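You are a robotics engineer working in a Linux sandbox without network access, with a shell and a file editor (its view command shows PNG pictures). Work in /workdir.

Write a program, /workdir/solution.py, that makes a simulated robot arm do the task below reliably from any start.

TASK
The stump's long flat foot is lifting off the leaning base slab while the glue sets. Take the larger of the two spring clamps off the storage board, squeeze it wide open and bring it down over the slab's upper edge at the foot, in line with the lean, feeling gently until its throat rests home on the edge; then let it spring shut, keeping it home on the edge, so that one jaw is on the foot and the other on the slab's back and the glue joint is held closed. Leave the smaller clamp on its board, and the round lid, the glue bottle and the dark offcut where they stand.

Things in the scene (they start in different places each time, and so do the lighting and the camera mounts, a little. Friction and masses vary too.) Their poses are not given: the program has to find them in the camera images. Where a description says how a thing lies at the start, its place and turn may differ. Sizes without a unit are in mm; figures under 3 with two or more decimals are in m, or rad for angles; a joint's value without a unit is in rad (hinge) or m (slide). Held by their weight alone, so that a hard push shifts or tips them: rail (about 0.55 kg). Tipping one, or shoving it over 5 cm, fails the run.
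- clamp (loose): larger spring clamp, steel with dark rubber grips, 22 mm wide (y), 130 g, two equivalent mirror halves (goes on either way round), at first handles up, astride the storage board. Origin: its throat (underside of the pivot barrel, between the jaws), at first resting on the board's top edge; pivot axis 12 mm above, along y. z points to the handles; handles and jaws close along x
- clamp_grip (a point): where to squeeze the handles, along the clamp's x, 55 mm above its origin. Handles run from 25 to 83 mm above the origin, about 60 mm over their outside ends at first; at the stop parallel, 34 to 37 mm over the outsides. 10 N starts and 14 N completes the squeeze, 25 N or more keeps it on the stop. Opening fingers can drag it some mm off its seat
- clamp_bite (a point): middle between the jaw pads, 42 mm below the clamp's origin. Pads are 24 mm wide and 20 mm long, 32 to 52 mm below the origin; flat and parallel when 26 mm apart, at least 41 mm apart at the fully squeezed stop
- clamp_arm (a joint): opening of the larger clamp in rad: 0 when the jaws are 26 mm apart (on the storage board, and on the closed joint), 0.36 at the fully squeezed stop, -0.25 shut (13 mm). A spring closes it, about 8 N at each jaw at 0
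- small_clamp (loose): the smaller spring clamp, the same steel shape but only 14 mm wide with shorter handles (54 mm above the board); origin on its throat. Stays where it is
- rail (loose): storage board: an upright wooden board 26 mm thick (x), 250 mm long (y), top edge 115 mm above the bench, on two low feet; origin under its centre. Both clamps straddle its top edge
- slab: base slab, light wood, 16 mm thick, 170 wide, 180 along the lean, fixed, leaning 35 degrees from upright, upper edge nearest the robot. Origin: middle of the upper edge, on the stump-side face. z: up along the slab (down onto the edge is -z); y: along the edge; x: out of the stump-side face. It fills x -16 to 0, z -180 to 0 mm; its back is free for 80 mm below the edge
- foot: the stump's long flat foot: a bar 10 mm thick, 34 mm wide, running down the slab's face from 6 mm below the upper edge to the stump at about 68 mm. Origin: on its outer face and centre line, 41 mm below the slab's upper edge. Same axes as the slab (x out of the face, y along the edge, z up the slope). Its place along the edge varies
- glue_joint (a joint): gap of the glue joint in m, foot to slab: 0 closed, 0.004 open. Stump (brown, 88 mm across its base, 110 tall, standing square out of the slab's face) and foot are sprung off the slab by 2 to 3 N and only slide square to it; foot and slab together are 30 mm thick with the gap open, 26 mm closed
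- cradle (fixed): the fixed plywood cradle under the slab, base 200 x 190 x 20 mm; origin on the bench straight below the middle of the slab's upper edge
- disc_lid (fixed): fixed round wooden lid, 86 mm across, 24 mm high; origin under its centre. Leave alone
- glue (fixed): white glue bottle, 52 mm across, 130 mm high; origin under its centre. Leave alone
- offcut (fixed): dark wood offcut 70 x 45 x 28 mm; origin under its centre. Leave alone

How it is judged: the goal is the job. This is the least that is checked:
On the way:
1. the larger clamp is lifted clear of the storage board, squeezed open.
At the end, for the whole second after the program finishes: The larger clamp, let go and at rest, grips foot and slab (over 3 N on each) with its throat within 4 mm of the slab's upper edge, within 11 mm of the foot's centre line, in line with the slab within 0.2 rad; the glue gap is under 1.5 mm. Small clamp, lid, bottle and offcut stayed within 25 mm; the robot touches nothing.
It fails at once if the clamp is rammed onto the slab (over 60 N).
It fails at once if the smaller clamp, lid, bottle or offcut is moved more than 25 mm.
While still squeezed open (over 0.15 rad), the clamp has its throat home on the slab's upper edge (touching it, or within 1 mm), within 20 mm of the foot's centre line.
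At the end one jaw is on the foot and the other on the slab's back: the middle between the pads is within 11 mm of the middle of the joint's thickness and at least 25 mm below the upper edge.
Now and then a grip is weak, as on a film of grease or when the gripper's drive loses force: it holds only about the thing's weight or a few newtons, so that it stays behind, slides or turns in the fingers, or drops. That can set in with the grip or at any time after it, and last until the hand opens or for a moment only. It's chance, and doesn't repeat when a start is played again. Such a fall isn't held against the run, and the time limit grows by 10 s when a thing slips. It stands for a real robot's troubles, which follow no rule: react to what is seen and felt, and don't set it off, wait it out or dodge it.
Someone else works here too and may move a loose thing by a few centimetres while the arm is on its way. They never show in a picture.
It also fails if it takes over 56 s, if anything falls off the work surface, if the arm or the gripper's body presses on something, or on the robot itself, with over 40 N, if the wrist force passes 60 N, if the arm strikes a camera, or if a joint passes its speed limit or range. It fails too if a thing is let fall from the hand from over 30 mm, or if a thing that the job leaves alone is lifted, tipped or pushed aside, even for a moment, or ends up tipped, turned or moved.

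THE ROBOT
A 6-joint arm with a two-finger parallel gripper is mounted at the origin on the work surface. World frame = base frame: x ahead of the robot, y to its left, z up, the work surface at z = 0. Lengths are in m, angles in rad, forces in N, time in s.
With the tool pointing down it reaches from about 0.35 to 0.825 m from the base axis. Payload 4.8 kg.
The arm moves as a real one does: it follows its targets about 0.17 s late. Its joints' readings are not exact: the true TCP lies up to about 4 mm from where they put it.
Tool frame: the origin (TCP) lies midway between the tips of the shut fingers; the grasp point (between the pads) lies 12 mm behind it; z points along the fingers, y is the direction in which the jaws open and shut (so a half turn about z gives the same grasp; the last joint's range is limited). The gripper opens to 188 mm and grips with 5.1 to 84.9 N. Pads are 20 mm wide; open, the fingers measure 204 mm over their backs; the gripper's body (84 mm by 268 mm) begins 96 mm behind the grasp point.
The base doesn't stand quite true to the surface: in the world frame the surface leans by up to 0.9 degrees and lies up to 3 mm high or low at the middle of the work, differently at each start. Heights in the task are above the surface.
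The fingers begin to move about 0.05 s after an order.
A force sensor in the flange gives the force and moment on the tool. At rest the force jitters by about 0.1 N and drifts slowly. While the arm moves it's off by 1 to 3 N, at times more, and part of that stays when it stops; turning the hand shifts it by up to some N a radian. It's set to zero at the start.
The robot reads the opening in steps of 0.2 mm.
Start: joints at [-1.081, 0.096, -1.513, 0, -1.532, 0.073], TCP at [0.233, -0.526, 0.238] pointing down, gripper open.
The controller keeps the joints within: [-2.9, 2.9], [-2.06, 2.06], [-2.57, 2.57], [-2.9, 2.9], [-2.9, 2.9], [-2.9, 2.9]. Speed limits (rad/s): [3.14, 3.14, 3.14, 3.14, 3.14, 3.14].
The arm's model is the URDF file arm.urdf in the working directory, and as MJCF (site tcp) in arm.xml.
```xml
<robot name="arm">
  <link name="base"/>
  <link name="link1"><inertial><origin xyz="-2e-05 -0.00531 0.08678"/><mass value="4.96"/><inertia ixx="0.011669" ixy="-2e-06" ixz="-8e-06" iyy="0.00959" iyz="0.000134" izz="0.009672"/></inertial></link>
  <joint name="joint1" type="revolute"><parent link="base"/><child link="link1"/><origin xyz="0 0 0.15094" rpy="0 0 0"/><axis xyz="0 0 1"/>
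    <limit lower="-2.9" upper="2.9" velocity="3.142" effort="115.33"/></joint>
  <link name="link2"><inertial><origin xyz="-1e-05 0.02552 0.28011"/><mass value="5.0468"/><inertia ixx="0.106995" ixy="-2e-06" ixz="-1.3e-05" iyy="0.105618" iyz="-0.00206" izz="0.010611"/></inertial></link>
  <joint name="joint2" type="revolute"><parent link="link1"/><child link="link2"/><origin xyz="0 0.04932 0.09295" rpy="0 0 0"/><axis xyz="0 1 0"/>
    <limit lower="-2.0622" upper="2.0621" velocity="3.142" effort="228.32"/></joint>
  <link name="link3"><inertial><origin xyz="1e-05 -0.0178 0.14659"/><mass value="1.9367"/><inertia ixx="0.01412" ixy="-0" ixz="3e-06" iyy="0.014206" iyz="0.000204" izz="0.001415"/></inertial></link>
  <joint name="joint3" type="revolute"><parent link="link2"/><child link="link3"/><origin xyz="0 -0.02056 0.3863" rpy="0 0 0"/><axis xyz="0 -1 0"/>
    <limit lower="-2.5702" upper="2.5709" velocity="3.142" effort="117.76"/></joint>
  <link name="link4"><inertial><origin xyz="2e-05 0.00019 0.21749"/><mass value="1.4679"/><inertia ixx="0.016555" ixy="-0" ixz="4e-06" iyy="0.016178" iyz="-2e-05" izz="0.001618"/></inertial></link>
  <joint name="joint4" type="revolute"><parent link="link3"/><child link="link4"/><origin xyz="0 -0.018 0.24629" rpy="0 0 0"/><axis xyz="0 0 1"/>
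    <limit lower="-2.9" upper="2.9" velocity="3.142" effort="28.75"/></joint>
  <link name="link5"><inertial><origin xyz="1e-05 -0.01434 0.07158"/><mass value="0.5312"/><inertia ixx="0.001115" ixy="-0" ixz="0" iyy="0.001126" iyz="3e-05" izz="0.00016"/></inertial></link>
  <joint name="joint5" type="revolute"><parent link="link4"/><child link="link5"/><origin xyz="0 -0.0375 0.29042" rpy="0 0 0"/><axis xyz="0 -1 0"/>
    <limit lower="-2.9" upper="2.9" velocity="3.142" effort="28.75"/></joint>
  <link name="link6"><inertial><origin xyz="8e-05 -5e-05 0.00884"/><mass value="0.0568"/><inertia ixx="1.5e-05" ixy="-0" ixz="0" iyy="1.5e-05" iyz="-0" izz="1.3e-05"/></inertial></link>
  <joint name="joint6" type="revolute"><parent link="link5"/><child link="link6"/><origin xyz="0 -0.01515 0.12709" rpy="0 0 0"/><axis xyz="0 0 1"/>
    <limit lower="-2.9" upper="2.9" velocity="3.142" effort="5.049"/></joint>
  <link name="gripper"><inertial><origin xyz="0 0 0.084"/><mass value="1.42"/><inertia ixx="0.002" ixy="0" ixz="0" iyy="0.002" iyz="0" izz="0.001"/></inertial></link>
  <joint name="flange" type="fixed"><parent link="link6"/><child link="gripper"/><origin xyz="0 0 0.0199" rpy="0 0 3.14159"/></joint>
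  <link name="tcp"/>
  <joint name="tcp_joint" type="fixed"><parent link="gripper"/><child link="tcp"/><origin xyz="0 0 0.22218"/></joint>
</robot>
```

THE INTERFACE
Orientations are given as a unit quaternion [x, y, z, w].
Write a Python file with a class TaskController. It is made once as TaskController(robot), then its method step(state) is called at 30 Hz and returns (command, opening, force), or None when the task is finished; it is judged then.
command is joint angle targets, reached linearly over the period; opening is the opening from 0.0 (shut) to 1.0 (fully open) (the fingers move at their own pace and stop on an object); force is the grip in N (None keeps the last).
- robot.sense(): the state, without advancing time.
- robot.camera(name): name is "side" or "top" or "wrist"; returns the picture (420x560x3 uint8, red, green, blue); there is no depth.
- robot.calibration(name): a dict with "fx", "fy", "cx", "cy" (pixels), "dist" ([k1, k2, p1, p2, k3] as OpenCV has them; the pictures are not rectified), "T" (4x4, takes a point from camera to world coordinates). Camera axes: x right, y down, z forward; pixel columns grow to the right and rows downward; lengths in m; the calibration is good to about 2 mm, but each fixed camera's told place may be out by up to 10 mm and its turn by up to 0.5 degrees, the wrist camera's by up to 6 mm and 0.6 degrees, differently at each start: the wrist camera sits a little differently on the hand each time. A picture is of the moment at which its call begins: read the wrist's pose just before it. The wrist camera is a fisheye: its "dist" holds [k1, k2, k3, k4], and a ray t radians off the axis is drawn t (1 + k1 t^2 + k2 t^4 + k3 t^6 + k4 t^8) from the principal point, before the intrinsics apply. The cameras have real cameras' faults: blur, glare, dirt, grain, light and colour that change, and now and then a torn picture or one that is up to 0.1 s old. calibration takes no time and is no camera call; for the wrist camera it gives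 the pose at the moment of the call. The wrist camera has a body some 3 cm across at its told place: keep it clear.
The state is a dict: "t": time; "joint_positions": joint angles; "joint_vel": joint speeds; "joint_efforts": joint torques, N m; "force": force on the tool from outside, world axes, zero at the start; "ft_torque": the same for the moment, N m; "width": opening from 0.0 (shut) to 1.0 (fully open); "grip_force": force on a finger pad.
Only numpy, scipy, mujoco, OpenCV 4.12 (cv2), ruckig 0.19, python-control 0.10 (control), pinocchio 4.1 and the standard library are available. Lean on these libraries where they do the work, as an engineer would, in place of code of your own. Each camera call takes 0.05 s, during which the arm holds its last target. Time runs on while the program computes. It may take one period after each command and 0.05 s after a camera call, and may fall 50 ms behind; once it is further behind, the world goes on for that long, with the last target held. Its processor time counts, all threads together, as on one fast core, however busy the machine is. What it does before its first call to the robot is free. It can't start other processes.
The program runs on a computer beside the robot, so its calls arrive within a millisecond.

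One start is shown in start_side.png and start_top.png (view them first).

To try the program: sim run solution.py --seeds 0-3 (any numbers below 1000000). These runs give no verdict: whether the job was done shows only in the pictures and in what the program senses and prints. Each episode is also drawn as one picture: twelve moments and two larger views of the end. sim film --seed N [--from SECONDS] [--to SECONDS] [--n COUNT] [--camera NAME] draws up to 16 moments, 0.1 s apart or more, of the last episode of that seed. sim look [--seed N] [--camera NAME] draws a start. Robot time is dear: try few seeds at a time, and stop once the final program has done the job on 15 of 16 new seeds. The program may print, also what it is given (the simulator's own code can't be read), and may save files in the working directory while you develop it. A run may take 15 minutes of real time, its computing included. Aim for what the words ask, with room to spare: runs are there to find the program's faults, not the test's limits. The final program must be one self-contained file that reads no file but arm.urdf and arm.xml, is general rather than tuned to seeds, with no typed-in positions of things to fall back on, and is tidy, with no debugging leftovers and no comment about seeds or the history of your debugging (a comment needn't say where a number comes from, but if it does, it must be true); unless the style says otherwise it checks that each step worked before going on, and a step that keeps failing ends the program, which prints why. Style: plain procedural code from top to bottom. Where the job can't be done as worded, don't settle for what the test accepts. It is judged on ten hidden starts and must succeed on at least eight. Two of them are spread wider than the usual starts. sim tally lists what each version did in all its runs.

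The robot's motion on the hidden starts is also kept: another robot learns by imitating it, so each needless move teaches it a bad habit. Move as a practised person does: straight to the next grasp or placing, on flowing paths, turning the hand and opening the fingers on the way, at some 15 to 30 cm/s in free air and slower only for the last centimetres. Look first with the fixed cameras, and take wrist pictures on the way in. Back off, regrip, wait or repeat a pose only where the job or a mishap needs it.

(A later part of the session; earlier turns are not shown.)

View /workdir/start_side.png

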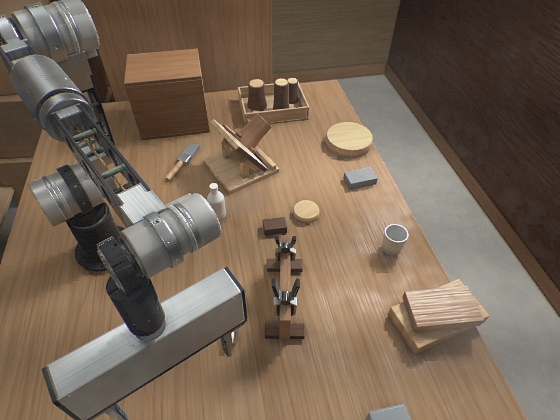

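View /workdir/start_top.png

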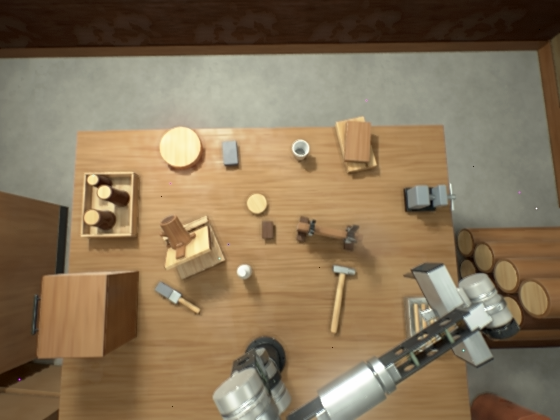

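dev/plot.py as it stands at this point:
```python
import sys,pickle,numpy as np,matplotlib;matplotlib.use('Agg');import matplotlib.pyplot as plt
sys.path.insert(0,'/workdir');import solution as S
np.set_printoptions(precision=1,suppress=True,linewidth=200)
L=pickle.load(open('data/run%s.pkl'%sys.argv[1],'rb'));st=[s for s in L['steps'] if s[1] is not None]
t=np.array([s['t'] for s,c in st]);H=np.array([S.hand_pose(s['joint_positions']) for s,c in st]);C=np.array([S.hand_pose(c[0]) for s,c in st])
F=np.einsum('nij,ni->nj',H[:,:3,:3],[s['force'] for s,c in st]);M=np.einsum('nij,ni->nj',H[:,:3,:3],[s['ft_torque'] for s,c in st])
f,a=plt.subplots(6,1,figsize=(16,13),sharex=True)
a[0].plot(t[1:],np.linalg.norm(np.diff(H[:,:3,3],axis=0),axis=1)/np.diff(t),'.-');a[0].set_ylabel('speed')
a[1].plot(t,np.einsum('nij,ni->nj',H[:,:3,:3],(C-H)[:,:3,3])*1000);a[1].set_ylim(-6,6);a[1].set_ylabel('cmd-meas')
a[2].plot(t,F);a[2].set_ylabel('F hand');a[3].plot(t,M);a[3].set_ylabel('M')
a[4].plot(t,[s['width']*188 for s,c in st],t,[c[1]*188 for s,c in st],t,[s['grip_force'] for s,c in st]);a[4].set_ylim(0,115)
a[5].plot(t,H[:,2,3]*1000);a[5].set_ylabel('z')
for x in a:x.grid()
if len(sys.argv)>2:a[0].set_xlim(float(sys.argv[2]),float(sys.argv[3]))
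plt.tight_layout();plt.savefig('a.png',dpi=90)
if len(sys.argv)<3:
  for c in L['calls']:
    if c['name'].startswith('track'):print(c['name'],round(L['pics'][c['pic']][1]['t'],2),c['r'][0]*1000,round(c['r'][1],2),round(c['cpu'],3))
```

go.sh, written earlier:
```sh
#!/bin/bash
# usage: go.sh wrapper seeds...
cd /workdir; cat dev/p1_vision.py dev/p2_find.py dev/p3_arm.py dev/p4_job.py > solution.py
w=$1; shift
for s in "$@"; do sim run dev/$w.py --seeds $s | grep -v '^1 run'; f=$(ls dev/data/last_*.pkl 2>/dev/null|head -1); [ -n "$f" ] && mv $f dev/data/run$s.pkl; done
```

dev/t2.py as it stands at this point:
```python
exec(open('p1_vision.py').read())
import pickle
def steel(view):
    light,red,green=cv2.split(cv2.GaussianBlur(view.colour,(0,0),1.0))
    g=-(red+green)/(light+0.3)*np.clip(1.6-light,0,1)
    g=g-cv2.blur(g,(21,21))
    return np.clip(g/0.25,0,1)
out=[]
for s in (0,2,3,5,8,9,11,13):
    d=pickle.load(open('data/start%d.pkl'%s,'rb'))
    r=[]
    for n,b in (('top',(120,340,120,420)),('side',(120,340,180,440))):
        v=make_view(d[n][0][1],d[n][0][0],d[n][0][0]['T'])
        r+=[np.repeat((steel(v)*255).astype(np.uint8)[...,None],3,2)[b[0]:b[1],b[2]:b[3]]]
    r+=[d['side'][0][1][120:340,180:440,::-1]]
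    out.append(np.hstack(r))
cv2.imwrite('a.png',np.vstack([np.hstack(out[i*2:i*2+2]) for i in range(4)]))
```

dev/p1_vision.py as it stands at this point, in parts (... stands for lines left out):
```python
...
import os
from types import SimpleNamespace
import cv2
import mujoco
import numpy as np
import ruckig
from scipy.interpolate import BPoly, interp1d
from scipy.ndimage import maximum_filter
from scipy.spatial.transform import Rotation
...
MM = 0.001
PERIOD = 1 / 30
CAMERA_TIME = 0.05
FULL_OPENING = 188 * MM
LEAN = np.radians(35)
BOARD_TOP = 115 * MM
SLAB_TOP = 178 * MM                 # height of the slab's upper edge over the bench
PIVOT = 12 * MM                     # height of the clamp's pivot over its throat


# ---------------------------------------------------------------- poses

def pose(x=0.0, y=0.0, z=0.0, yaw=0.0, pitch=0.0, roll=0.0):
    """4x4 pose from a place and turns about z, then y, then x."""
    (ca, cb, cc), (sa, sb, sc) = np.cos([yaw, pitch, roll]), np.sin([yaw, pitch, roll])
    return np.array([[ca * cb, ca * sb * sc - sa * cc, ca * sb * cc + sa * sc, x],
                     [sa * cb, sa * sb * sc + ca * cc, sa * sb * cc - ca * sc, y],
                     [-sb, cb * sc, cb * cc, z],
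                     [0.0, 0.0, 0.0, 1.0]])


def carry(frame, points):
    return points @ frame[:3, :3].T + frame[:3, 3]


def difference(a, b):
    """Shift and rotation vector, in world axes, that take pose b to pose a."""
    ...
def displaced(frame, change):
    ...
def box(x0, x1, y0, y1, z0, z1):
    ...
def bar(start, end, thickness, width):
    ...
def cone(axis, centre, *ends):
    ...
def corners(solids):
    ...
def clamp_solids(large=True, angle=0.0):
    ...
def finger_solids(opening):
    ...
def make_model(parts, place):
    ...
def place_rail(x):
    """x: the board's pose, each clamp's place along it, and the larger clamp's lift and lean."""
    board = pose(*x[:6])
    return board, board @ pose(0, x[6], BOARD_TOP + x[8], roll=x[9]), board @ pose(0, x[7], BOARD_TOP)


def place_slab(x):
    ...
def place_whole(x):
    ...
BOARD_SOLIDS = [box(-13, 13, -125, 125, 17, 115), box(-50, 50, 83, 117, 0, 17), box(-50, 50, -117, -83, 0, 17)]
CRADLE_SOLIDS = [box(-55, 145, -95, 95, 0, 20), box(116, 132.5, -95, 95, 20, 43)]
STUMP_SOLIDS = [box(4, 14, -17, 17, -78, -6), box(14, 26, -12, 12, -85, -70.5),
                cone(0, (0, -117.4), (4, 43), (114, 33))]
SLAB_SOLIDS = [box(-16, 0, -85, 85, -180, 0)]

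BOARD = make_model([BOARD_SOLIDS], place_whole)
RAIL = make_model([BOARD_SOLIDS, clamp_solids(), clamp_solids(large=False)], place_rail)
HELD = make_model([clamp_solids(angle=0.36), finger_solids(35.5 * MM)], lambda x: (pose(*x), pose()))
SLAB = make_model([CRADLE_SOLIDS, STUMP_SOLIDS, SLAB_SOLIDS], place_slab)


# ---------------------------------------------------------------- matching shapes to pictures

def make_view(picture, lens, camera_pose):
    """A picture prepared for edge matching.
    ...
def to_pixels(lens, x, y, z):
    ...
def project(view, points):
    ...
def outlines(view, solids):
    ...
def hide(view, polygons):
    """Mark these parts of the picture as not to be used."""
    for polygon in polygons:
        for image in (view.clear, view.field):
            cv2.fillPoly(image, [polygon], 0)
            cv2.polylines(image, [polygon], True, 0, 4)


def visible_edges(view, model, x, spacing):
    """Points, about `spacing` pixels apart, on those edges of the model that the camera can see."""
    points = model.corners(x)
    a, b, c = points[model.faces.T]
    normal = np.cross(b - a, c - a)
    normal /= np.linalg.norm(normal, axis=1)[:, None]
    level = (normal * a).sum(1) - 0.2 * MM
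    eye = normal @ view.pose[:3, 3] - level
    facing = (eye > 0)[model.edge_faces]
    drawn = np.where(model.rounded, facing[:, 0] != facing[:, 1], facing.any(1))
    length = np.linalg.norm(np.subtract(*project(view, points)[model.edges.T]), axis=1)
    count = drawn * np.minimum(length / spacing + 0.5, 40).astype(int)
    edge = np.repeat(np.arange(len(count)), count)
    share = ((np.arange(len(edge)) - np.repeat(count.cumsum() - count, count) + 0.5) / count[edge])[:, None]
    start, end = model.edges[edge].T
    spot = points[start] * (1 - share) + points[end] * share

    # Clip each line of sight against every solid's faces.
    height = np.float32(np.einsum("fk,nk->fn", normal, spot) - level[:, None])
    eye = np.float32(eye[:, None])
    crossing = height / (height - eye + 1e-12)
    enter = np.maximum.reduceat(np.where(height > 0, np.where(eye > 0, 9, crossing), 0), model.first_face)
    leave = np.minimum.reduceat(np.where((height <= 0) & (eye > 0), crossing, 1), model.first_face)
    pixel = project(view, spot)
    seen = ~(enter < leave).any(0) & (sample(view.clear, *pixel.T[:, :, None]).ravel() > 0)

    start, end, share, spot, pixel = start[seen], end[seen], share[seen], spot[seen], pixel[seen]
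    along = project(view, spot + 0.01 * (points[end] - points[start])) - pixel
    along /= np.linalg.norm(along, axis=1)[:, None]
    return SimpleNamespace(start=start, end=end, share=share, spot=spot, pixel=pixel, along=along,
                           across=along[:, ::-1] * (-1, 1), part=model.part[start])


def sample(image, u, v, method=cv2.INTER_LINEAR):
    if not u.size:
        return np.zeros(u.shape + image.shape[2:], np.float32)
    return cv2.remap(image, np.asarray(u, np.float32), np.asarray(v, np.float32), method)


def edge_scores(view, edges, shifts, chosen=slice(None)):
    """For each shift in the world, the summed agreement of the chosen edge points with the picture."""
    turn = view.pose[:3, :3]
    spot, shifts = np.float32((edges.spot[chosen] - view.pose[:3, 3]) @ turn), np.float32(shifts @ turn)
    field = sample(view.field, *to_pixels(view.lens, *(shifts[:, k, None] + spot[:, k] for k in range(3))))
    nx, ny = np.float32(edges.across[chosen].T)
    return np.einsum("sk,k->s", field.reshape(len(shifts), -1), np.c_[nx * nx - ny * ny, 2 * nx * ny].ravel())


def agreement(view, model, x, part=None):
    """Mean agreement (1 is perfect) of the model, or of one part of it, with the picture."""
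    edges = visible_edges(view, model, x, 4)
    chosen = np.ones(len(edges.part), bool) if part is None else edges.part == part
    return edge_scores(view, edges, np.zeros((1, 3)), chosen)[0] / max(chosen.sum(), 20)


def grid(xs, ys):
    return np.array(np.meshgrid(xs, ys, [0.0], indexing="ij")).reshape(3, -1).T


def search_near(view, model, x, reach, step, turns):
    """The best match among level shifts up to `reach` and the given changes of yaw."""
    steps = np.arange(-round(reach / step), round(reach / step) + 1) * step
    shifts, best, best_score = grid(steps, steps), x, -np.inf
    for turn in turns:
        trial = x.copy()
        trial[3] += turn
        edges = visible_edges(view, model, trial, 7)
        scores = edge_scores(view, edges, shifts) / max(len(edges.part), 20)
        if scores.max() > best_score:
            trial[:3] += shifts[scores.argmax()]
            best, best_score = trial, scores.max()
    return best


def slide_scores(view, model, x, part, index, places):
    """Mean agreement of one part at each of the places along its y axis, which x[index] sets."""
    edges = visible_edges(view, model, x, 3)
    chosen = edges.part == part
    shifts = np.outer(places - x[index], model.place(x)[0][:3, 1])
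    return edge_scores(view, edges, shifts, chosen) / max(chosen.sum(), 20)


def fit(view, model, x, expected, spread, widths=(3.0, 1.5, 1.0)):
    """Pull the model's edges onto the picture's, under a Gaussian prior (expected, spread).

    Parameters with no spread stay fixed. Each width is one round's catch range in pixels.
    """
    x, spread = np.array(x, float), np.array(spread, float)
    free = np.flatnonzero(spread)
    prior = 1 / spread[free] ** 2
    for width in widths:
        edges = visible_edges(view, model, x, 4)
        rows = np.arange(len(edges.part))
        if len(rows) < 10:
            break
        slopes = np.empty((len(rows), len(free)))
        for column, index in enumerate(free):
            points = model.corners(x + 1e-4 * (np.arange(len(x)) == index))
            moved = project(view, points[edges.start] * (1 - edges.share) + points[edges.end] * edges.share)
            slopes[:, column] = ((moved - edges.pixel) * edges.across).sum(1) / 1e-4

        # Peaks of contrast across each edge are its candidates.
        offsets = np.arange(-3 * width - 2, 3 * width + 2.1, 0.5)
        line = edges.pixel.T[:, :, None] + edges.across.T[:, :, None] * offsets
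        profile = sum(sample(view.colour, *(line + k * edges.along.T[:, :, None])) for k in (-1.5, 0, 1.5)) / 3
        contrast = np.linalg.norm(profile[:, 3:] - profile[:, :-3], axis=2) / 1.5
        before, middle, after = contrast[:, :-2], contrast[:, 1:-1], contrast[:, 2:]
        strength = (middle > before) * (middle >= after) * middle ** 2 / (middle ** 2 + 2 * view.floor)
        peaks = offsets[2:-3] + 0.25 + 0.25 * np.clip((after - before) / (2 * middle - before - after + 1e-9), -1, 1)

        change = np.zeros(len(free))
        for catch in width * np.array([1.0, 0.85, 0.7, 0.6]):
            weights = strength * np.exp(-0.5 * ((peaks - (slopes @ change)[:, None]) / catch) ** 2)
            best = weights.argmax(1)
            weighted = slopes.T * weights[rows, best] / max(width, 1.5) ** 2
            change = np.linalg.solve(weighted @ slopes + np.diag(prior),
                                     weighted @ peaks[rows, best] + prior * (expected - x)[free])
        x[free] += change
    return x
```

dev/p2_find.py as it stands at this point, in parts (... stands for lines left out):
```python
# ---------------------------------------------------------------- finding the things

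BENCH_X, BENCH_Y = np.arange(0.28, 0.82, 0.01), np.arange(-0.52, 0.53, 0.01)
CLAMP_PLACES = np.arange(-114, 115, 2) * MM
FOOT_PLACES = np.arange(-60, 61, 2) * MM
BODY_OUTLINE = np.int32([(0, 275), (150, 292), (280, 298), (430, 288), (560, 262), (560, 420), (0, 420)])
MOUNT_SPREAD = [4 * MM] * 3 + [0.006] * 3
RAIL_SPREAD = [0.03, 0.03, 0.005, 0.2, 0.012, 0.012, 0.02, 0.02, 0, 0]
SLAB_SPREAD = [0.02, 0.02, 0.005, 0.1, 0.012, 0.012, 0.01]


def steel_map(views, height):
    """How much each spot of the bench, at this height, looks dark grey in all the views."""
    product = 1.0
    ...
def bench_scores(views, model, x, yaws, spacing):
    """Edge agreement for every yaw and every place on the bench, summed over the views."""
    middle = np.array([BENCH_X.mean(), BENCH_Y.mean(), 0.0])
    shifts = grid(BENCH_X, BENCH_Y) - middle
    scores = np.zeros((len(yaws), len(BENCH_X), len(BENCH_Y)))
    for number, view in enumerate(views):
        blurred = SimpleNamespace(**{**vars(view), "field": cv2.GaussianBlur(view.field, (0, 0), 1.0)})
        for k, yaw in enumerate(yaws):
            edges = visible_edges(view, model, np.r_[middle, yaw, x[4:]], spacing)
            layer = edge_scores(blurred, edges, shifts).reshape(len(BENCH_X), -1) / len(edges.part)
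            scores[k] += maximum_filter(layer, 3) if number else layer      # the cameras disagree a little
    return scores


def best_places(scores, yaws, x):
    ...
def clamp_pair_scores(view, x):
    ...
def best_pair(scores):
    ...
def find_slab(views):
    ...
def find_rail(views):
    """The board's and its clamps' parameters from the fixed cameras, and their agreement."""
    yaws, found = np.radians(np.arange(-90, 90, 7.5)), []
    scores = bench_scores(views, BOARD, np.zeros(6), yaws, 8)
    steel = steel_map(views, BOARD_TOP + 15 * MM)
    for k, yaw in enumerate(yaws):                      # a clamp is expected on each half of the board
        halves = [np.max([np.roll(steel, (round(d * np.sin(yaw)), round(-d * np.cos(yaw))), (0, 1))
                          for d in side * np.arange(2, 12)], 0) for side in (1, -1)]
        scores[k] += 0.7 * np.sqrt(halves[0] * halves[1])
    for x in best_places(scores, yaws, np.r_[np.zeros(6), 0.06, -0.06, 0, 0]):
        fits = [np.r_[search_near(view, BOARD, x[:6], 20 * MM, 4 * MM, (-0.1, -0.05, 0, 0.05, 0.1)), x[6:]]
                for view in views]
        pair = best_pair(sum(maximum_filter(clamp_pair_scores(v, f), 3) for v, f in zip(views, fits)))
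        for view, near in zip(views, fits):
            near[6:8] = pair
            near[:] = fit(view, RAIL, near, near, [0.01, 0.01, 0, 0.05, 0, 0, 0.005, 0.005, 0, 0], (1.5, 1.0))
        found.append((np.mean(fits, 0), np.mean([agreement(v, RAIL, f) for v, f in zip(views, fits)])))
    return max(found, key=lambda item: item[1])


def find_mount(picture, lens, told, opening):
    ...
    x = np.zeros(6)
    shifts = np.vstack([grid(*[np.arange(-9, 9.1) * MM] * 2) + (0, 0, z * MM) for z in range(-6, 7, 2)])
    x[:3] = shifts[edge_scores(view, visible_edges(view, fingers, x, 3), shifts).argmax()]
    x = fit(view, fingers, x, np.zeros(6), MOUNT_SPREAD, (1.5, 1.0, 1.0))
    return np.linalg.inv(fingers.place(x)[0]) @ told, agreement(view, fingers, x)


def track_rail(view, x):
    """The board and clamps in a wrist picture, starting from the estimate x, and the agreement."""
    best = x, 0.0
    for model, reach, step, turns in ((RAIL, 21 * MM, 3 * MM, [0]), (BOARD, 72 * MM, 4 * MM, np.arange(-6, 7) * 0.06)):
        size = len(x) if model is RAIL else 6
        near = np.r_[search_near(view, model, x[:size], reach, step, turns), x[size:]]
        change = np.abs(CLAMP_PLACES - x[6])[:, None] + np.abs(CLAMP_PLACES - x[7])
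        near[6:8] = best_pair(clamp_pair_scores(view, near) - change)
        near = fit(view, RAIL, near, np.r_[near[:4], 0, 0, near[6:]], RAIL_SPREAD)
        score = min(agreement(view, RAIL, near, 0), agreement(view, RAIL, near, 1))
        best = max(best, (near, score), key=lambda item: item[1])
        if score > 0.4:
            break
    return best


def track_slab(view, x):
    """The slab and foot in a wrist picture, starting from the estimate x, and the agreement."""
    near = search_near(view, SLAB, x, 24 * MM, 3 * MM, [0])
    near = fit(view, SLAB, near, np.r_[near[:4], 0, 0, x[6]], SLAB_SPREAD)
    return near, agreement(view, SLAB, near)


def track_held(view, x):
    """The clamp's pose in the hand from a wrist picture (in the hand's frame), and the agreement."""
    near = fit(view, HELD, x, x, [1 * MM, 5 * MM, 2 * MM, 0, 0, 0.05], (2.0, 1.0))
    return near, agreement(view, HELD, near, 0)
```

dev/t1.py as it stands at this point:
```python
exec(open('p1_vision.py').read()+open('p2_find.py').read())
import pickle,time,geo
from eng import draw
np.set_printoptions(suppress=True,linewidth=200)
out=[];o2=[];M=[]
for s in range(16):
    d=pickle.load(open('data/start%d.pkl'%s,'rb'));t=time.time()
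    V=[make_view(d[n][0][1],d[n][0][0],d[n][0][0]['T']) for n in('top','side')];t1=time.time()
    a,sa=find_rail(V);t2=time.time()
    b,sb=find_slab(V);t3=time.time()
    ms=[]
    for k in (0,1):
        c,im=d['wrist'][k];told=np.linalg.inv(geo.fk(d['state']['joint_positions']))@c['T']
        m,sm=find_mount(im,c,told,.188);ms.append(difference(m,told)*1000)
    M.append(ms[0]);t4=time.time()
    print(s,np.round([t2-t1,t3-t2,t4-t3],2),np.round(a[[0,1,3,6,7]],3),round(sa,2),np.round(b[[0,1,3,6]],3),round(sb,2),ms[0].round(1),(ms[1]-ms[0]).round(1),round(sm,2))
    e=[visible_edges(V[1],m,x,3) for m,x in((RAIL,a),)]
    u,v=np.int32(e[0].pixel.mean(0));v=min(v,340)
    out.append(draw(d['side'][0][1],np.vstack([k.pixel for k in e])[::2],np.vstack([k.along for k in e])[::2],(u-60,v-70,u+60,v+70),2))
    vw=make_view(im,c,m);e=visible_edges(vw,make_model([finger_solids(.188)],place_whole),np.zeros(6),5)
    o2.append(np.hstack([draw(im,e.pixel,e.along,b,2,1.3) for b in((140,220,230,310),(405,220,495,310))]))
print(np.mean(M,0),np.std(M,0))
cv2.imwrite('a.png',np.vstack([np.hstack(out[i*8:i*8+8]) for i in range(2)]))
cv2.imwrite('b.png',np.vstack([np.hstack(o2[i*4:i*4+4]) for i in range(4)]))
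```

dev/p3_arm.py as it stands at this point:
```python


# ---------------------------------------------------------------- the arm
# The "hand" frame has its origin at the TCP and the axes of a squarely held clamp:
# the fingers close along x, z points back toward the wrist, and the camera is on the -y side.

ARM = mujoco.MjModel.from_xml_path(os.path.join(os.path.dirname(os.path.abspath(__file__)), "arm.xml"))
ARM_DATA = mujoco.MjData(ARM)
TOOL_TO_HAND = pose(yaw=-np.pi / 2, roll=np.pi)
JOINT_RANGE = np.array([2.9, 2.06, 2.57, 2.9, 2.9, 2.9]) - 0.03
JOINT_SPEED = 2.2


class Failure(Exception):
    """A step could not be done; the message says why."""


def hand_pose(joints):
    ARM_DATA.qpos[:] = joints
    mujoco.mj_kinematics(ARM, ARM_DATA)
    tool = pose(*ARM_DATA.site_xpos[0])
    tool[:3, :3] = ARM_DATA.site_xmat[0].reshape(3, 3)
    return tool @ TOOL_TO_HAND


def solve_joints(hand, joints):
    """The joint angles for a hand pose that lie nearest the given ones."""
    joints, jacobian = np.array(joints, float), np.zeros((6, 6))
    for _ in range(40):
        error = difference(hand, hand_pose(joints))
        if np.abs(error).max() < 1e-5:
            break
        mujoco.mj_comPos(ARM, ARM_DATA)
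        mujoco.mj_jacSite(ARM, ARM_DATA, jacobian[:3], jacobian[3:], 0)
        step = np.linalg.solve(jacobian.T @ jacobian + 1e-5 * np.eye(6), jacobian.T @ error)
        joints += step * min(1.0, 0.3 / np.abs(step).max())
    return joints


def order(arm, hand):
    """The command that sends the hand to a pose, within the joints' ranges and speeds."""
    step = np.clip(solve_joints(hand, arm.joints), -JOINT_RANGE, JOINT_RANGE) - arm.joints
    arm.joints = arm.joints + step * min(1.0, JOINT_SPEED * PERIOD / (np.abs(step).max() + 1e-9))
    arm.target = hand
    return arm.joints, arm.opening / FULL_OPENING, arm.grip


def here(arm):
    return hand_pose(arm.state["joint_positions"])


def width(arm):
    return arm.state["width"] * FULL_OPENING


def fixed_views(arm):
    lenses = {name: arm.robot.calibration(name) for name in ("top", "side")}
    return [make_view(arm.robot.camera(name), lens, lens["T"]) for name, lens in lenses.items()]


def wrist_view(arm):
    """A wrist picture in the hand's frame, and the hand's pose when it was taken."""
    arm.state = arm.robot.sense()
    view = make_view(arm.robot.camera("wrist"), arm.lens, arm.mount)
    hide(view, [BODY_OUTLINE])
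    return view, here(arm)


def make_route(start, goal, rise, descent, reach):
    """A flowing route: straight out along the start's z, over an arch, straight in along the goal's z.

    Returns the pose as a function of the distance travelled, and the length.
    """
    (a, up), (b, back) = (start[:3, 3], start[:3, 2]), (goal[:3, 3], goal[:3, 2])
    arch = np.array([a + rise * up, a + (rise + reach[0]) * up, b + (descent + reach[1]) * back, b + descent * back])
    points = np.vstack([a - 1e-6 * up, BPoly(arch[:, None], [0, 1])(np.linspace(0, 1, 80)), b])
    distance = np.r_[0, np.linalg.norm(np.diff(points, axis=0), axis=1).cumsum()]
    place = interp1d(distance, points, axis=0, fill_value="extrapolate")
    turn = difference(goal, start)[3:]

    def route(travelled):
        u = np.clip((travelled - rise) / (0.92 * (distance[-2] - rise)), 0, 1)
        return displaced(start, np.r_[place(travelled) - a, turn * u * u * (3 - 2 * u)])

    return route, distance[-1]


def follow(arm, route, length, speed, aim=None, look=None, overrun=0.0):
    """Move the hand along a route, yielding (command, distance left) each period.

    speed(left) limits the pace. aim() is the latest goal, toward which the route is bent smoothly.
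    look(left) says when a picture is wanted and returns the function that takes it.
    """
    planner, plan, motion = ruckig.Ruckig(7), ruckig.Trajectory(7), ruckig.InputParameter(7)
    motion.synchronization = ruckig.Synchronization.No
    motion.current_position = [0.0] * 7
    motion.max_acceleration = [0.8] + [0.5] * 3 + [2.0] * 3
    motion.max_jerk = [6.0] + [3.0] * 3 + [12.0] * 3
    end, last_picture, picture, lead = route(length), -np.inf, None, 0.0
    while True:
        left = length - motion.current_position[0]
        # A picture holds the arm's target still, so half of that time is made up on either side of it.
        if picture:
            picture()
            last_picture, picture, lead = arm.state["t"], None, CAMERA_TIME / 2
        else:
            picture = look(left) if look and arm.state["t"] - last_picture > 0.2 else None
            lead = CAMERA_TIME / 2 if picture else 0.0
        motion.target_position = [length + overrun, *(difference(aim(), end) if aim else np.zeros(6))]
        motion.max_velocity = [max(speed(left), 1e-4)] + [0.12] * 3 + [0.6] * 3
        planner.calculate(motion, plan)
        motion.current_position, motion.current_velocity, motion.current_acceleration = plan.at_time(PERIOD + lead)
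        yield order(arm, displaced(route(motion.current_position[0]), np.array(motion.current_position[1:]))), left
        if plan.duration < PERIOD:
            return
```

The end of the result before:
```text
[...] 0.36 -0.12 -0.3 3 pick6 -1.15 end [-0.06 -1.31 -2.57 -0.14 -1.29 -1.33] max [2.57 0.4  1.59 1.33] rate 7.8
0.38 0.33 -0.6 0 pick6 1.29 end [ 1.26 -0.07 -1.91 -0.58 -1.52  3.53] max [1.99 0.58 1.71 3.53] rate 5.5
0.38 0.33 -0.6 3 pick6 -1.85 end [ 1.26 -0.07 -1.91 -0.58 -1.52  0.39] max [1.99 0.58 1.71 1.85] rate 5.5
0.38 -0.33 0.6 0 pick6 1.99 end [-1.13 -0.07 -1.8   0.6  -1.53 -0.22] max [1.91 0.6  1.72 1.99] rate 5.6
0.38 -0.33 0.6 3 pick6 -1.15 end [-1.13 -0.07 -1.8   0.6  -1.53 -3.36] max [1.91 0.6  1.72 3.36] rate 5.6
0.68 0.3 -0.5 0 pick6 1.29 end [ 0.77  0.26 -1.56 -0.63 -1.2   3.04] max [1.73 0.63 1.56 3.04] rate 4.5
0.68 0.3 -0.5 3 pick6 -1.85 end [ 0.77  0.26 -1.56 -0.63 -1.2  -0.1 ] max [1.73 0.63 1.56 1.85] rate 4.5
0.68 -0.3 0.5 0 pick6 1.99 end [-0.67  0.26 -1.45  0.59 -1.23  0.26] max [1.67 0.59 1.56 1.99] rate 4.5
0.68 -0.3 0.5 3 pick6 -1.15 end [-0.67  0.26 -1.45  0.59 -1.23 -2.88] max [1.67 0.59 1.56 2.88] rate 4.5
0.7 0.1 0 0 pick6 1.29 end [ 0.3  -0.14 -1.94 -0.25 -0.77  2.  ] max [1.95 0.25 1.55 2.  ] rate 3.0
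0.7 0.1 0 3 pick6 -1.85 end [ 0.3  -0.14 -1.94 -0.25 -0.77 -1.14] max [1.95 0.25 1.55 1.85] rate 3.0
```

```bash
cd /workdir/dev; python3 - <<'E'
s=open('p1_vision.py').read()
s=s.replace('''def carry(frame''','''def parameters(frame):
    """The inverse of `pose`."""
    return np.r_[frame[:3, 3], Rotation.from_matrix(frame[:3, :3]).as_euler("ZYX")]


def carry(frame''').replace("carry(","apply(")
a=s.index('def search_near');b=s.index('def slide_scores')
s=s[:a]+'''def search_near(view, model, x, reach, step, turns, angle=YAW, part=None):
    """The best match among the given turns of one angle and shifts, up to `reach`, square to its axis."""
    steps = np.arange(-round(reach / step), round(reach / step) + 1) * step
    shifts = grid(steps, steps)
    if angle == ROLL:
        shifts = np.roll(shifts, 1, axis=1) @ pose(*x[:6])[:3, :3].T
    best, best_score = x, -np.inf
    for turn in turns:
        trial = np.array(x, float)
        trial[angle] += turn
        edges = visible_edges(view, model, trial, 6, part)
        scores = edge_scores(view, edges, shifts) / max(len(edges.spot), 20)
        if scores.max() > best_score:
            trial[:3] += shifts[scores.argmax()]
            best, best_score = trial, scores.max()
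    return best


'''+s[b:]
s=s.replace("def visible_edges(view, model, x, spacing):","def visible_edges(view, model, x, spacing, part=None):")
s=s.replace('those edges of the model that','those edges of the model (or one part) that')
s=s.replace("    length = np.linalg.norm(np.subtract(","    if part is not None:\n        drawn &= model.part[model.edges[:, 0]] == part\n    length = np.linalg.norm(np.subtract(")
s=s.replace("across=along[:, ::-1] * (-1, 1), part=model.part[start])","across=along[:, ::-1] * (-1, 1))")
s=s.replace("def edge_scores(view, edges, shifts, chosen=slice(None)):","def edge_scores(view, edges, shifts):").replace("edges.spot[chosen]","edges.spot").replace("edges.across[chosen]","edges.across")
s=s.replace("the summed agreement of the chosen edge points","the mean agreement (1 is perfect) of the edge points")
s=s.replace('''    return np.einsum("sk,k->s", field.reshape(len(shifts), -1), np.c_[nx * nx - ny * ny, 2 * nx * ny].ravel())''','''    wanted = np.c_[nx * nx - ny * ny, 2 * nx * ny].ravel()
    return np.einsum("sk,k->s", field.reshape(len(shifts), len(wanted)), wanted) / max(len(nx), 20)''')
s=s.replace(''' / max(len(edges.spot), 20)''','')
a=s.index('def agreement');b=s.index('def grid')
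s=s[:a]+'''def agreement(view, model, x, part=None):
    return edge_scores(view, visible_edges(view, model, x, 4, part), np.zeros((1, 3)))[0]


'''+s[b:]
s=s.replace('''    edges = visible_edges(view, model, x, 3)
    chosen = edges.part == part
''','').replace("return edge_scores(view, edges, shifts, chosen) / max(chosen.sum(), 20)","return edge_scores(view, visible_edges(view, model, x, 3, part), shifts)").replace("len(edges.part)","len(edges.spot)")
s=s.replace("PIVOT = 12","YAW, ROLL = 3, 5                    # places of these angles among a pose's parameters\nPIVOT = 12")
s=s.replace("board @ pose(0, x[6], BOARD_TOP + x[8], roll=x[9])","board @ pose(0, x[6], BOARD_TOP)").replace("the board's pose, each clamp's place along it, and the larger clamp's lift and lean.","the board's pose and the places of the larger and the smaller clamp along it.")
s=s.replace("finger_solids(35.5 * MM)","finger_solids(34 * MM)")
s=s.replace("SLAB = make_model(","ASTRIDE = make_model([clamp_solids()], place_whole)\nSHUT = make_model([clamp_solids(angle=-0.25)], place_whole)\nSLAB = make_model(")
open('p1_vision.py','w').write(s)
s=open('p2_find.py').read()
s=s.replace(" / len(edges.part)","").replace(", 0.02, 0.02, 0, 0]",", 0.02, 0.02]").replace("0.06, -0.06, 0, 0]","0.06, -0.06]").replace("0.005, 0.005, 0, 0]","0.005, 0.005]")
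s=s[:s.index('def track_rail')]+'''def track_rail(view, x):
    """The board and clamps in a wrist picture, starting from the estimate x, and the agreement.

    A poor match is tried again over a wider range, since the board may have been moved.
    """
    found = []
    for reach, step, turns in ((24 * MM, 3 * MM, [0]), (80 * MM, 4 * MM, np.arange(-6, 7) * 0.07)):
        near = search_near(view, RAIL, x, reach, step, turns)
        change = np.abs(CLAMP_PLACES - x[6])[:, None] + np.abs(CLAMP_PLACES - x[7])
        near[6:] = best_pair(clamp_pair_scores(view, near) - change)
        near = fit(view, RAIL, near, np.r_[near[:2], 0, near[3], 0, 0, near[6:]], RAIL_SPREAD)
        found.append((near, min(agreement(view, RAIL, near, 0), agreement(view, RAIL, near, 1))))
        if found[-1][1] > 0.33:
            break
    return max(found, key=lambda item: item[1])


def track_slab(view, x):
    """The slab and foot in a wrist picture, starting from the estimate x, and the agreement."""
    near = search_near(view, SLAB, x, 24 * MM, 3 * MM, [0])
    near = fit(view, SLAB, near, np.r_[near[:2], 0, near[3], 0, 0, x[6]], SLAB_SPREAD)
    return near, agreement(view, SLAB, near)


def track_held(view, x):
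    """The clamp's pose in the hand from a wrist picture (in the hand's frame), and the agreement.

    A poor match is tried again over a wider range, since the clamp may have slid or turned.
    """
    found = []
    for reach, turns in ((8 * MM, [0]), (50 * MM, np.arange(-8, 9) * 0.1)):
        near = search_near(view, HELD, x, reach, 2 * MM, turns, ROLL, part=0)
        near = fit(view, HELD, near, near * (0, 1, 1, 0, 0, 1), [1 * MM, 5 * MM, 5 * MM, 0, 0, 0.05], (2.0, 1.0))
        found.append((near, agreement(view, HELD, near, 0)))
        if found[-1][1] > 0.33:
            break
    return max(found, key=lambda item: item[1])
'''
open('p2_find.py','w').write(s)
s=open('p3_arm.py').read()
s=s.replace("2.9]) - 0.03","2.9]) - 0.015")
a=s.index('def wrist_view');b=s.index('def make_route')
s=s[:a]+'''def wrist_view(arm):
    """A wrist picture, posed in the hand's frame."""
    feel(arm, arm.robot.sense())
    view = make_view(arm.robot.camera("wrist"), arm.lens, arm.mount)
    hide(view, [BODY_OUTLINE])
    return view


def into_world(arm, view, held=None):
    """The wrist picture posed in the world, with the fingers and any clamp in them left out."""
    solids = finger_solids(width(arm))
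    if held is not None:
        solids += [apply(pose(*held), solid) for solid in clamp_solids(angle=0.36)]
    hide(view, outlines(view, solids))
    view.pose = here(arm) @ arm.mount
    return view


def estimate(sightings):
    """The median of the last three sightings, which one torn or misread picture cannot move."""
    return np.median(sightings[-3:], axis=0)


def add_sighting(arm, sightings, x):
    """Keep a wrist sighting. The picture may be up to 0.1 s old: the age that fits best is assumed."""
    times, joints = zip(*arm.history)
    seen, expected, options = np.linalg.inv(here(arm)) @ pose(*x[:6]), pose(*estimate(sightings)[:6]), []
    for age in np.linspace(0, 0.1, 7):
        frame = hand_pose([np.interp(times[-1] - age, times, angles) for angles in zip(*joints)]) @ seen
        miss = np.linalg.norm(np.r_[difference(frame, expected) * (1, 1, 1, 0.1, 0.1, 0.1), 0.03 * age])
        options.append((miss, parameters(frame)))
    best = min(options, key=lambda item: item[0])[1]
    best[3:] += np.round((x[3:6] - best[3:]) / (2 * np.pi)) * 2 * np.pi
    sightings.append(np.r_[best, x[6:]])


'''+s[b:]
s=s.replace('''def here(arm):''','''def feel(arm, state):
    arm.state = state
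    arm.history = arm.history[-8:] + [(state["t"], state["joint_positions"])]


def here(arm):''')
s=s.replace('''def fixed_views''','''def push(arm):
    """The force on the hand along its own z, as when the clamp's throat is pressed on something."""
    return arm.state["force"] @ arm.target[:3, 2]


def fixed_views''')
a=s.index('def follow')
s=s[:a]+'''def follow(arm, route, length, speed, aim=None, look=None, overrun=0.0):
    """Move the hand along a route, yielding (command, distance left) each period.

    speed(left) limits the pace. aim() is the latest goal, toward which the route is bent smoothly.
    look(left) gives the function that takes a picture, if one is wanted there.
    """
    planner, plan, motion = ruckig.Ruckig(7), ruckig.Trajectory(7), ruckig.InputParameter(7)
    motion.synchronization = ruckig.Synchronization.No
    motion.current_position = [0.0] * 7
    motion.max_acceleration = [0.8] + [0.4] * 3 + [2.0] * 3
    motion.max_jerk = [6.0] + [2.0] * 3 + [10.0] * 3
    end, last_picture, picture = route(length), -np.inf, None
    while True:
        left = length - motion.current_position[0]
        # A picture holds the arm's target still, so half of that time is made up on either side of it.
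        if picture:
            picture()
            last_picture, picture, lead = arm.state["t"], None, CAMERA_TIME / 2
        else:
            picture = look(left) if look and arm.state["t"] - last_picture > 0.17 else None
            lead = CAMERA_TIME / 2 if picture else 0.0
        motion.target_position = [length + overrun, *(difference(aim(), end) if aim else np.zeros(6))]
        motion.max_velocity = [max(speed(left), 1e-4)] + [0.12] * 3 + [0.6] * 3
        planner.calculate(motion, plan)
        motion.current_position, motion.current_velocity, motion.current_acceleration = plan.at_time(PERIOD + lead)
        yield order(arm, displaced(route(motion.current_position[0]), np.array(motion.current_position[1:]))), left
        if plan.duration < PERIOD:
            return


def move_straight(arm, distance, speed):
    """Move the hand along its own z."""
    start = arm.target
    for command, _ in follow(arm, lambda s: start @ pose(z=s * np.sign(distance)), abs(distance), lambda _: speed):
        yield command


def hold(arm, seconds):
    for _ in range(round(seconds / PERIOD)):
        yield order(arm, arm.target)
'''
open('p3_arm.py','w').write(s)
E
cat > p4_job.py <<'E'


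# ---------------------------------------------------------------- the job

GRASP = pose(z=43 * MM)             # the hand in the clamp's frame: pads centred on the grip point
READY_OPENING = 110 * MM
HANDLES_APART = 60 * MM             # over the handles, with the jaws on 26 mm of wood
HANDLES_AT_STOP = (29 * MM, 39 * MM)
THROAT_TRAVEL = 4.3 * MM            # squeezing the handles drives the throat this far from their ends
CRUISE = 0.28
GOOD_MATCH = 0.25
HALF_TURN = pose(yaw=np.pi)


def clamp_on_rail(x):
    return place_rail(x)[1]


def seat_on_slab(x):
    return place_slab(x)[1] @ pose(x=-1.5 * MM)


def joints_after(hand, goal, joints):
    """The joints after going from one hand pose to another; either way round is the same to the first five."""
    for share in np.linspace(0.2, 1, 5):
        joints = solve_joints(displaced(hand, difference(goal, hand) * share), joints)
    joints[5] = (joints[5] + np.pi) % (2 * np.pi) - np.pi
    return joints


def choose_way_round(arm, clamp, seat):
    """Which way round to take the clamp and to put it on, for the least turning within the wrist's range."""
    options = []
    for take in (pose(), HALF_TURN):
        first = joints_after(arm.target, clamp @ take @ GRASP, arm.joints)
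        for put in (pose(), HALF_TURN):
            second = joints_after(clamp @ take @ GRASP, seat @ put @ GRASP, first)
            turned = np.linalg.norm(difference(seat @ put, clamp @ take)[3:])
            cost = (np.linalg.norm(difference(clamp @ take, arm.target)[3:]) + 2 * turned
                    + 10 * (max(abs(first[5]), abs(second[5])) > 2.7) + 10 * (abs(second[5] - first[5]) > turned + 2.5))
            options.append((cost, take, put))
    return min(options, key=lambda item: item[0])[1:]


def first_look(arm):
    for _ in range(3):
        views = fixed_views(arm)
        arm.lens = arm.robot.calibration("wrist")
        told = np.linalg.inv(hand_pose(arm.robot.sense()["joint_positions"])) @ arm.lens["T"]
        arm.mount, fingers_match = find_mount(arm.robot.camera("wrist"), arm.lens, told, width(arm))
        (rail, rail_match), (slab, slab_match) = find_rail(views), find_slab(views)
        if fingers_match > 0.35 and rail_match > 0.2 and slab_match > 0.3:
            return rail, slab
    raise Failure("the fingers, the storage board or the slab cannot be made out in the pictures")


def reach_for_clamp(arm, rails, take):
    last = SimpleNamespace(sure=False, since=arm.state["t"])

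    def look():
        x, match = track_rail(into_world(arm, wrist_view(arm)), rails[-1])
        if match > GOOD_MATCH:
            add_sighting(arm, rails, x)
        last.sure = match > GOOD_MATCH and np.abs(difference(clamp_on_rail(rails[-1]) @ take @ GRASP, arm.target)[:2]).max() < 12 * MM

    def aim():
        return clamp_on_rail(estimate(rails)) @ take @ GRASP

    def speed(left):
        return np.interp(left, [0.04, 0.2], [0.09, CRUISE]) * (last.sure or left > 0.065)

    route, length = make_route(arm.target, aim(), 0, 0.07, (0.06, 0.14))
    for command, left in follow(arm, route, length, speed, aim, lambda left: look if 0.012 < left < 0.28 else None):
        arm.opening = np.interp(left, [0, 0.02], [80 * MM, READY_OPENING])
        yield command
        if left > 0.065:
            last.since = arm.state["t"]
        elif arm.state["t"] - last.since > 5:
            raise Failure("the clamp cannot be seen well enough to take it")


def squeeze(arm):
    """Close the fingers, giving way as the throat is driven down. True if the clamp is on its stop."""
    start, deadline = arm.target, arm.state["t"] + 1.6
    while arm.state["t"] < deadline:
        arm.opening = max(arm.opening - (2.5 if arm.opening > 66 * MM else 1.5) * MM, 20 * MM)
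        rise = np.interp(arm.opening, [34 * MM, HANDLES_APART], [0.85 * THROAT_TRAVEL, 0])
        yield order(arm, start @ pose(z=rise))
        if on_stop(arm) and arm.state["grip_force"] > 25:
            arm.opening = 20 * MM
            return True
    return False


def on_stop(arm):
    return HANDLES_AT_STOP[0] < width(arm) < HANDLES_AT_STOP[1]


def bring_to_slab(arm, slabs, helds, put):
    def look_at_clamp():
        view = wrist_view(arm)
        x, match = track_held(view, helds[-1])
        if match > GOOD_MATCH:
            helds.append(x)
        return view

    def look_at_both():
        x, match = track_slab(into_world(arm, look_at_clamp(), estimate(helds)), estimate(slabs))
        if match > 0.33:
            add_sighting(arm, slabs, x)

    def aim():
        return seat_on_slab(estimate(slabs)) @ put @ np.linalg.inv(pose(*estimate(helds)))

    def speed(left):
        return min(np.interp(left, [0.006, 0.018, 0.07, 0.2], [0.009, 0.055, 0.07, CRUISE]),
                   np.interp(length - left, [0.02, 0.07], [0.12, CRUISE]))

    def look(left):
        return look_at_both if 0.02 < left < 0.22 else look_at_clamp if 0.01 < length - left < 0.07 else None

    route, length = make_route(arm.target, aim(), 0.06, 0.07, (0.11, 0.12))
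    forces = []
    for command, left in follow(arm, route, length, speed, aim, look, 12 * MM):
        yield command
        if not on_stop(arm):
            print("MISHAP", arm.state["t"], width(arm), left, length)
            yield from hold(arm, 0.5)
            wrist_view(arm)
            yield from hold(arm, 1.5)
            wrist_view(arm), fixed_views(arm)
            raise Failure("grip")
        forces.append(push(arm))
        arm.unloaded = np.median(forces[-12:])
        if left < 0.07 and forces[-1] - arm.unloaded > (3 if left < 0.01 else 6):
            print("touch", arm.state["t"], left, (np.linalg.inv(aim()) @ here(arm))[:3, 3])
            return
    print("NO TOUCH")


def let_shut(arm):
    """Open the fingers slowly, following the throat down so that it stays pressed on the edge."""
    lag = (np.linalg.inv(arm.target) @ here(arm))[2, 3]
    start, give = arm.target @ pose(z=lag - 0.7 * MM), 0.0
    for _ in range(6):
        yield order(arm, start)
    arm.opening = width(arm)
    while arm.opening < 66 * MM:
        arm.opening += 0.9 * MM
        give += np.clip(push(arm) - arm.unloaded - 7, -7, 30) * 0.25 * MM * PERIOD
        share = np.interp(arm.opening, [33 * MM, HANDLES_APART], [0, 1])
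        yield order(arm, start @ pose(x=0, z=give - share * THROAT_TRAVEL))
    arm.opening = 90 * MM
    while width(arm) < 75 * MM:
        yield order(arm, arm.target)


def job(arm):
    rail, slab = first_look(arm)
    rails, slabs = [rail], [slab]
    take, put = choose_way_round(arm, clamp_on_rail(rail), seat_on_slab(slab))
    yield from reach_for_clamp(arm, rails, take)
    for _ in range(3):
        if (yield from squeeze(arm)):
            break
        print("MISHAP squeeze", arm.state["t"], width(arm), arm.state["grip_force"])
        arm.opening = 80 * MM
        yield from hold(arm, 0.4)
    helds = [np.r_[0, 0, -GRASP[2, 3] - THROAT_TRAVEL, 0, 0, 0]]
    yield from bring_to_slab(arm, slabs, helds, put)
    yield from let_shut(arm)
    yield from move_straight(arm, 0.06, 0.2)
    yield from hold(arm, 0.2)
    wrist_view(arm), fixed_views(arm)


class TaskController:
    def __init__(self, robot):
        self.arm = SimpleNamespace(robot=robot, history=[], opening=FULL_OPENING, grip=40.0)
        self.commands = job(self.arm)

    def step(self, state):
        if not self.arm.history:
            self.arm.joints = np.array(state["joint_positions"])
            self.arm.target = hand_pose(self.arm.joints)
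        feel(self.arm, state)
        try:
            return next(self.commands, None)
        except Failure as failure:
            print("Stopped:", failure)
            return None
E
./go.sh wrap 1 2 3 4; python3 plot.py 1
```

View /workdir/dev/a.png

```text
seed 1: ran (15.37 s, 0.42 s of it while the program computed)
  peaks (forces smoothed over 0.04 s; joint_speed as a share of its limit): {'wrist_N': 19.43, 'joint_speed': 0.48}
  printed:
    touch 11.4583 -0.0031039645799157967 [ 0.0001 -0.0001 -0.0016]
seed 1 drawn, picture: /workdir/pics/film_19_1.png
seed 2: ran (13.95 s, 0.52 s of it while the program computed)
  peaks (forces smoothed over 0.04 s; joint_speed as a share of its limit): {'wrist_N': 15.96, 'joint_speed': 0.47}
  printed:
    touch 10.0333 -0.0011206936808665358 [ 0.0001 -0.0001  0.0001]
seed 2 drawn, picture: /workdir/pics/film_20_2.png
seed 3: ran (15.1 s, 0.5 s of it while the program computed)
  peaks (forces smoothed over 0.04 s; joint_speed as a share of its limit): {'wrist_N': 20.34, 'joint_speed': 0.59}
  printed:
    touch 11.1833 -0.0007988304666521895 [-0.0001 -0.0002  0.0007]
seed 3 drawn, picture: /workdir/pics/film_21_3.png
seed 4: ran (14.86 s, 0.62 s of it while the program computed)
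  peaks (forces smoothed over 0.04 s; joint_speed as a share of its limit): {'wrist_N': 13.79, 'joint_speed': 0.71}
  printed:
    touch 10.9417 -0.005264120972422903 [-0.0001 -0.0001 -0.0038]
seed 4 drawn, picture: /workdir/pics/film_22_4.png
track_rail 3.21 [ 560.4  307.2   -1.4 -158.    -1.4    4.9  -67.7   54. ] 0.34 0.071
track_rail 3.42 [ 575.3  312.    -0.3 -265.1   -0.3    0.9  -69.2   54. ] 0.31 0.085
track_rail 3.64 [ 568.7  304.3   -1.8 -240.1   10.    -0.   -70.    54. ] 0.45 0.023
track_rail 3.86 [ 568.9  304.7   -4.5 -241.4    9.8   -5.8  -69.8   54.2] 0.48 0.024
track_rail 4.08 [ 568.5  304.8   -5.2 -241.    11.1   -5.8  -69.5   54.8] 0.5 0.02
track_rail 4.29 [ 567.7  305.1  -10.  -243.8   17.8   -6.   -69.9   54.2] 0.49 0.027
track_rail 4.51 [ 568.1  305.3   -4.6 -242.8   16.    -5.4  -69.9   53.8] 0.51 0.024
track_held 6.22 [ -0.3   1.2 -50.3   0.    0.   -3.8] 0.52 0.008
track_held 6.44 [ -0.3   0.9 -50.2   0.    0.   -4.8] 0.51 0.011
track_held 8.22 [ -0.4   0.9 -49.9   0.    0.   -1.7] 0.51 0.008
track_slab 8.22 [ 584.9 -288.5   -4.4  418.3   16.6   -3.2    9.9] 0.57 0.011
track_held 8.44 [ -0.5   0.7 -49.2   0.    0.   -0.3] 0.5 0.012
track_slab 8.44 [ 588.5 -297.8   -3.6  427.6    7.8    1.7   13.7] 0.54 0.008
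track_held 8.66 [ -0.4   0.8 -49.5   0.    0.   -0.1] 0.5 0.012
track_slab 8.66 [ 584.9 -288.3   -3.8  416.8   16.9    4.4   13.9] 0.56 0.008
track_held 8.88 [ -0.3   0.7 -49.1   0.    0.   -1.7] 0.5 0.008
track_slab 8.88 [ 585.1 -287.9   -3.8  415.2   15.8    5.    13.1] 0.58 0.008
track_held 9.09 [ -0.4   0.7 -49.1   0.    0.   -1. ] 0.49 0.008
track_slab 9.09 [ 585.5 -287.6   -4.4  417.8   15.1    6.9   13.6] 0.6 0.008
track_held 9.31 [ -0.4   0.6 -48.9   0.    0.   -1. ] 0.45 0.008
track_slab 9.31 [ 589.9 -287.    -7.4  417.    11.9    6.5   13.9] 0.63 0.004
track_held 9.53 [ -0.4   0.7 -48.9   0.    0.   -1.2] 0.47 0.008
track_slab 9.53 [ 585.7 -287.3   -5.1  418.2   16.7    5.8   13. ] 0.63 0.008
track_held 9.74 [ -0.4   0.6 -49.    0.    0.   -0.7] 0.48 0.008
track_slab 9.74 [ 587.2 -287.    -6.8  416.9   16.1    5.6   13.1] 0.63 0.008
```

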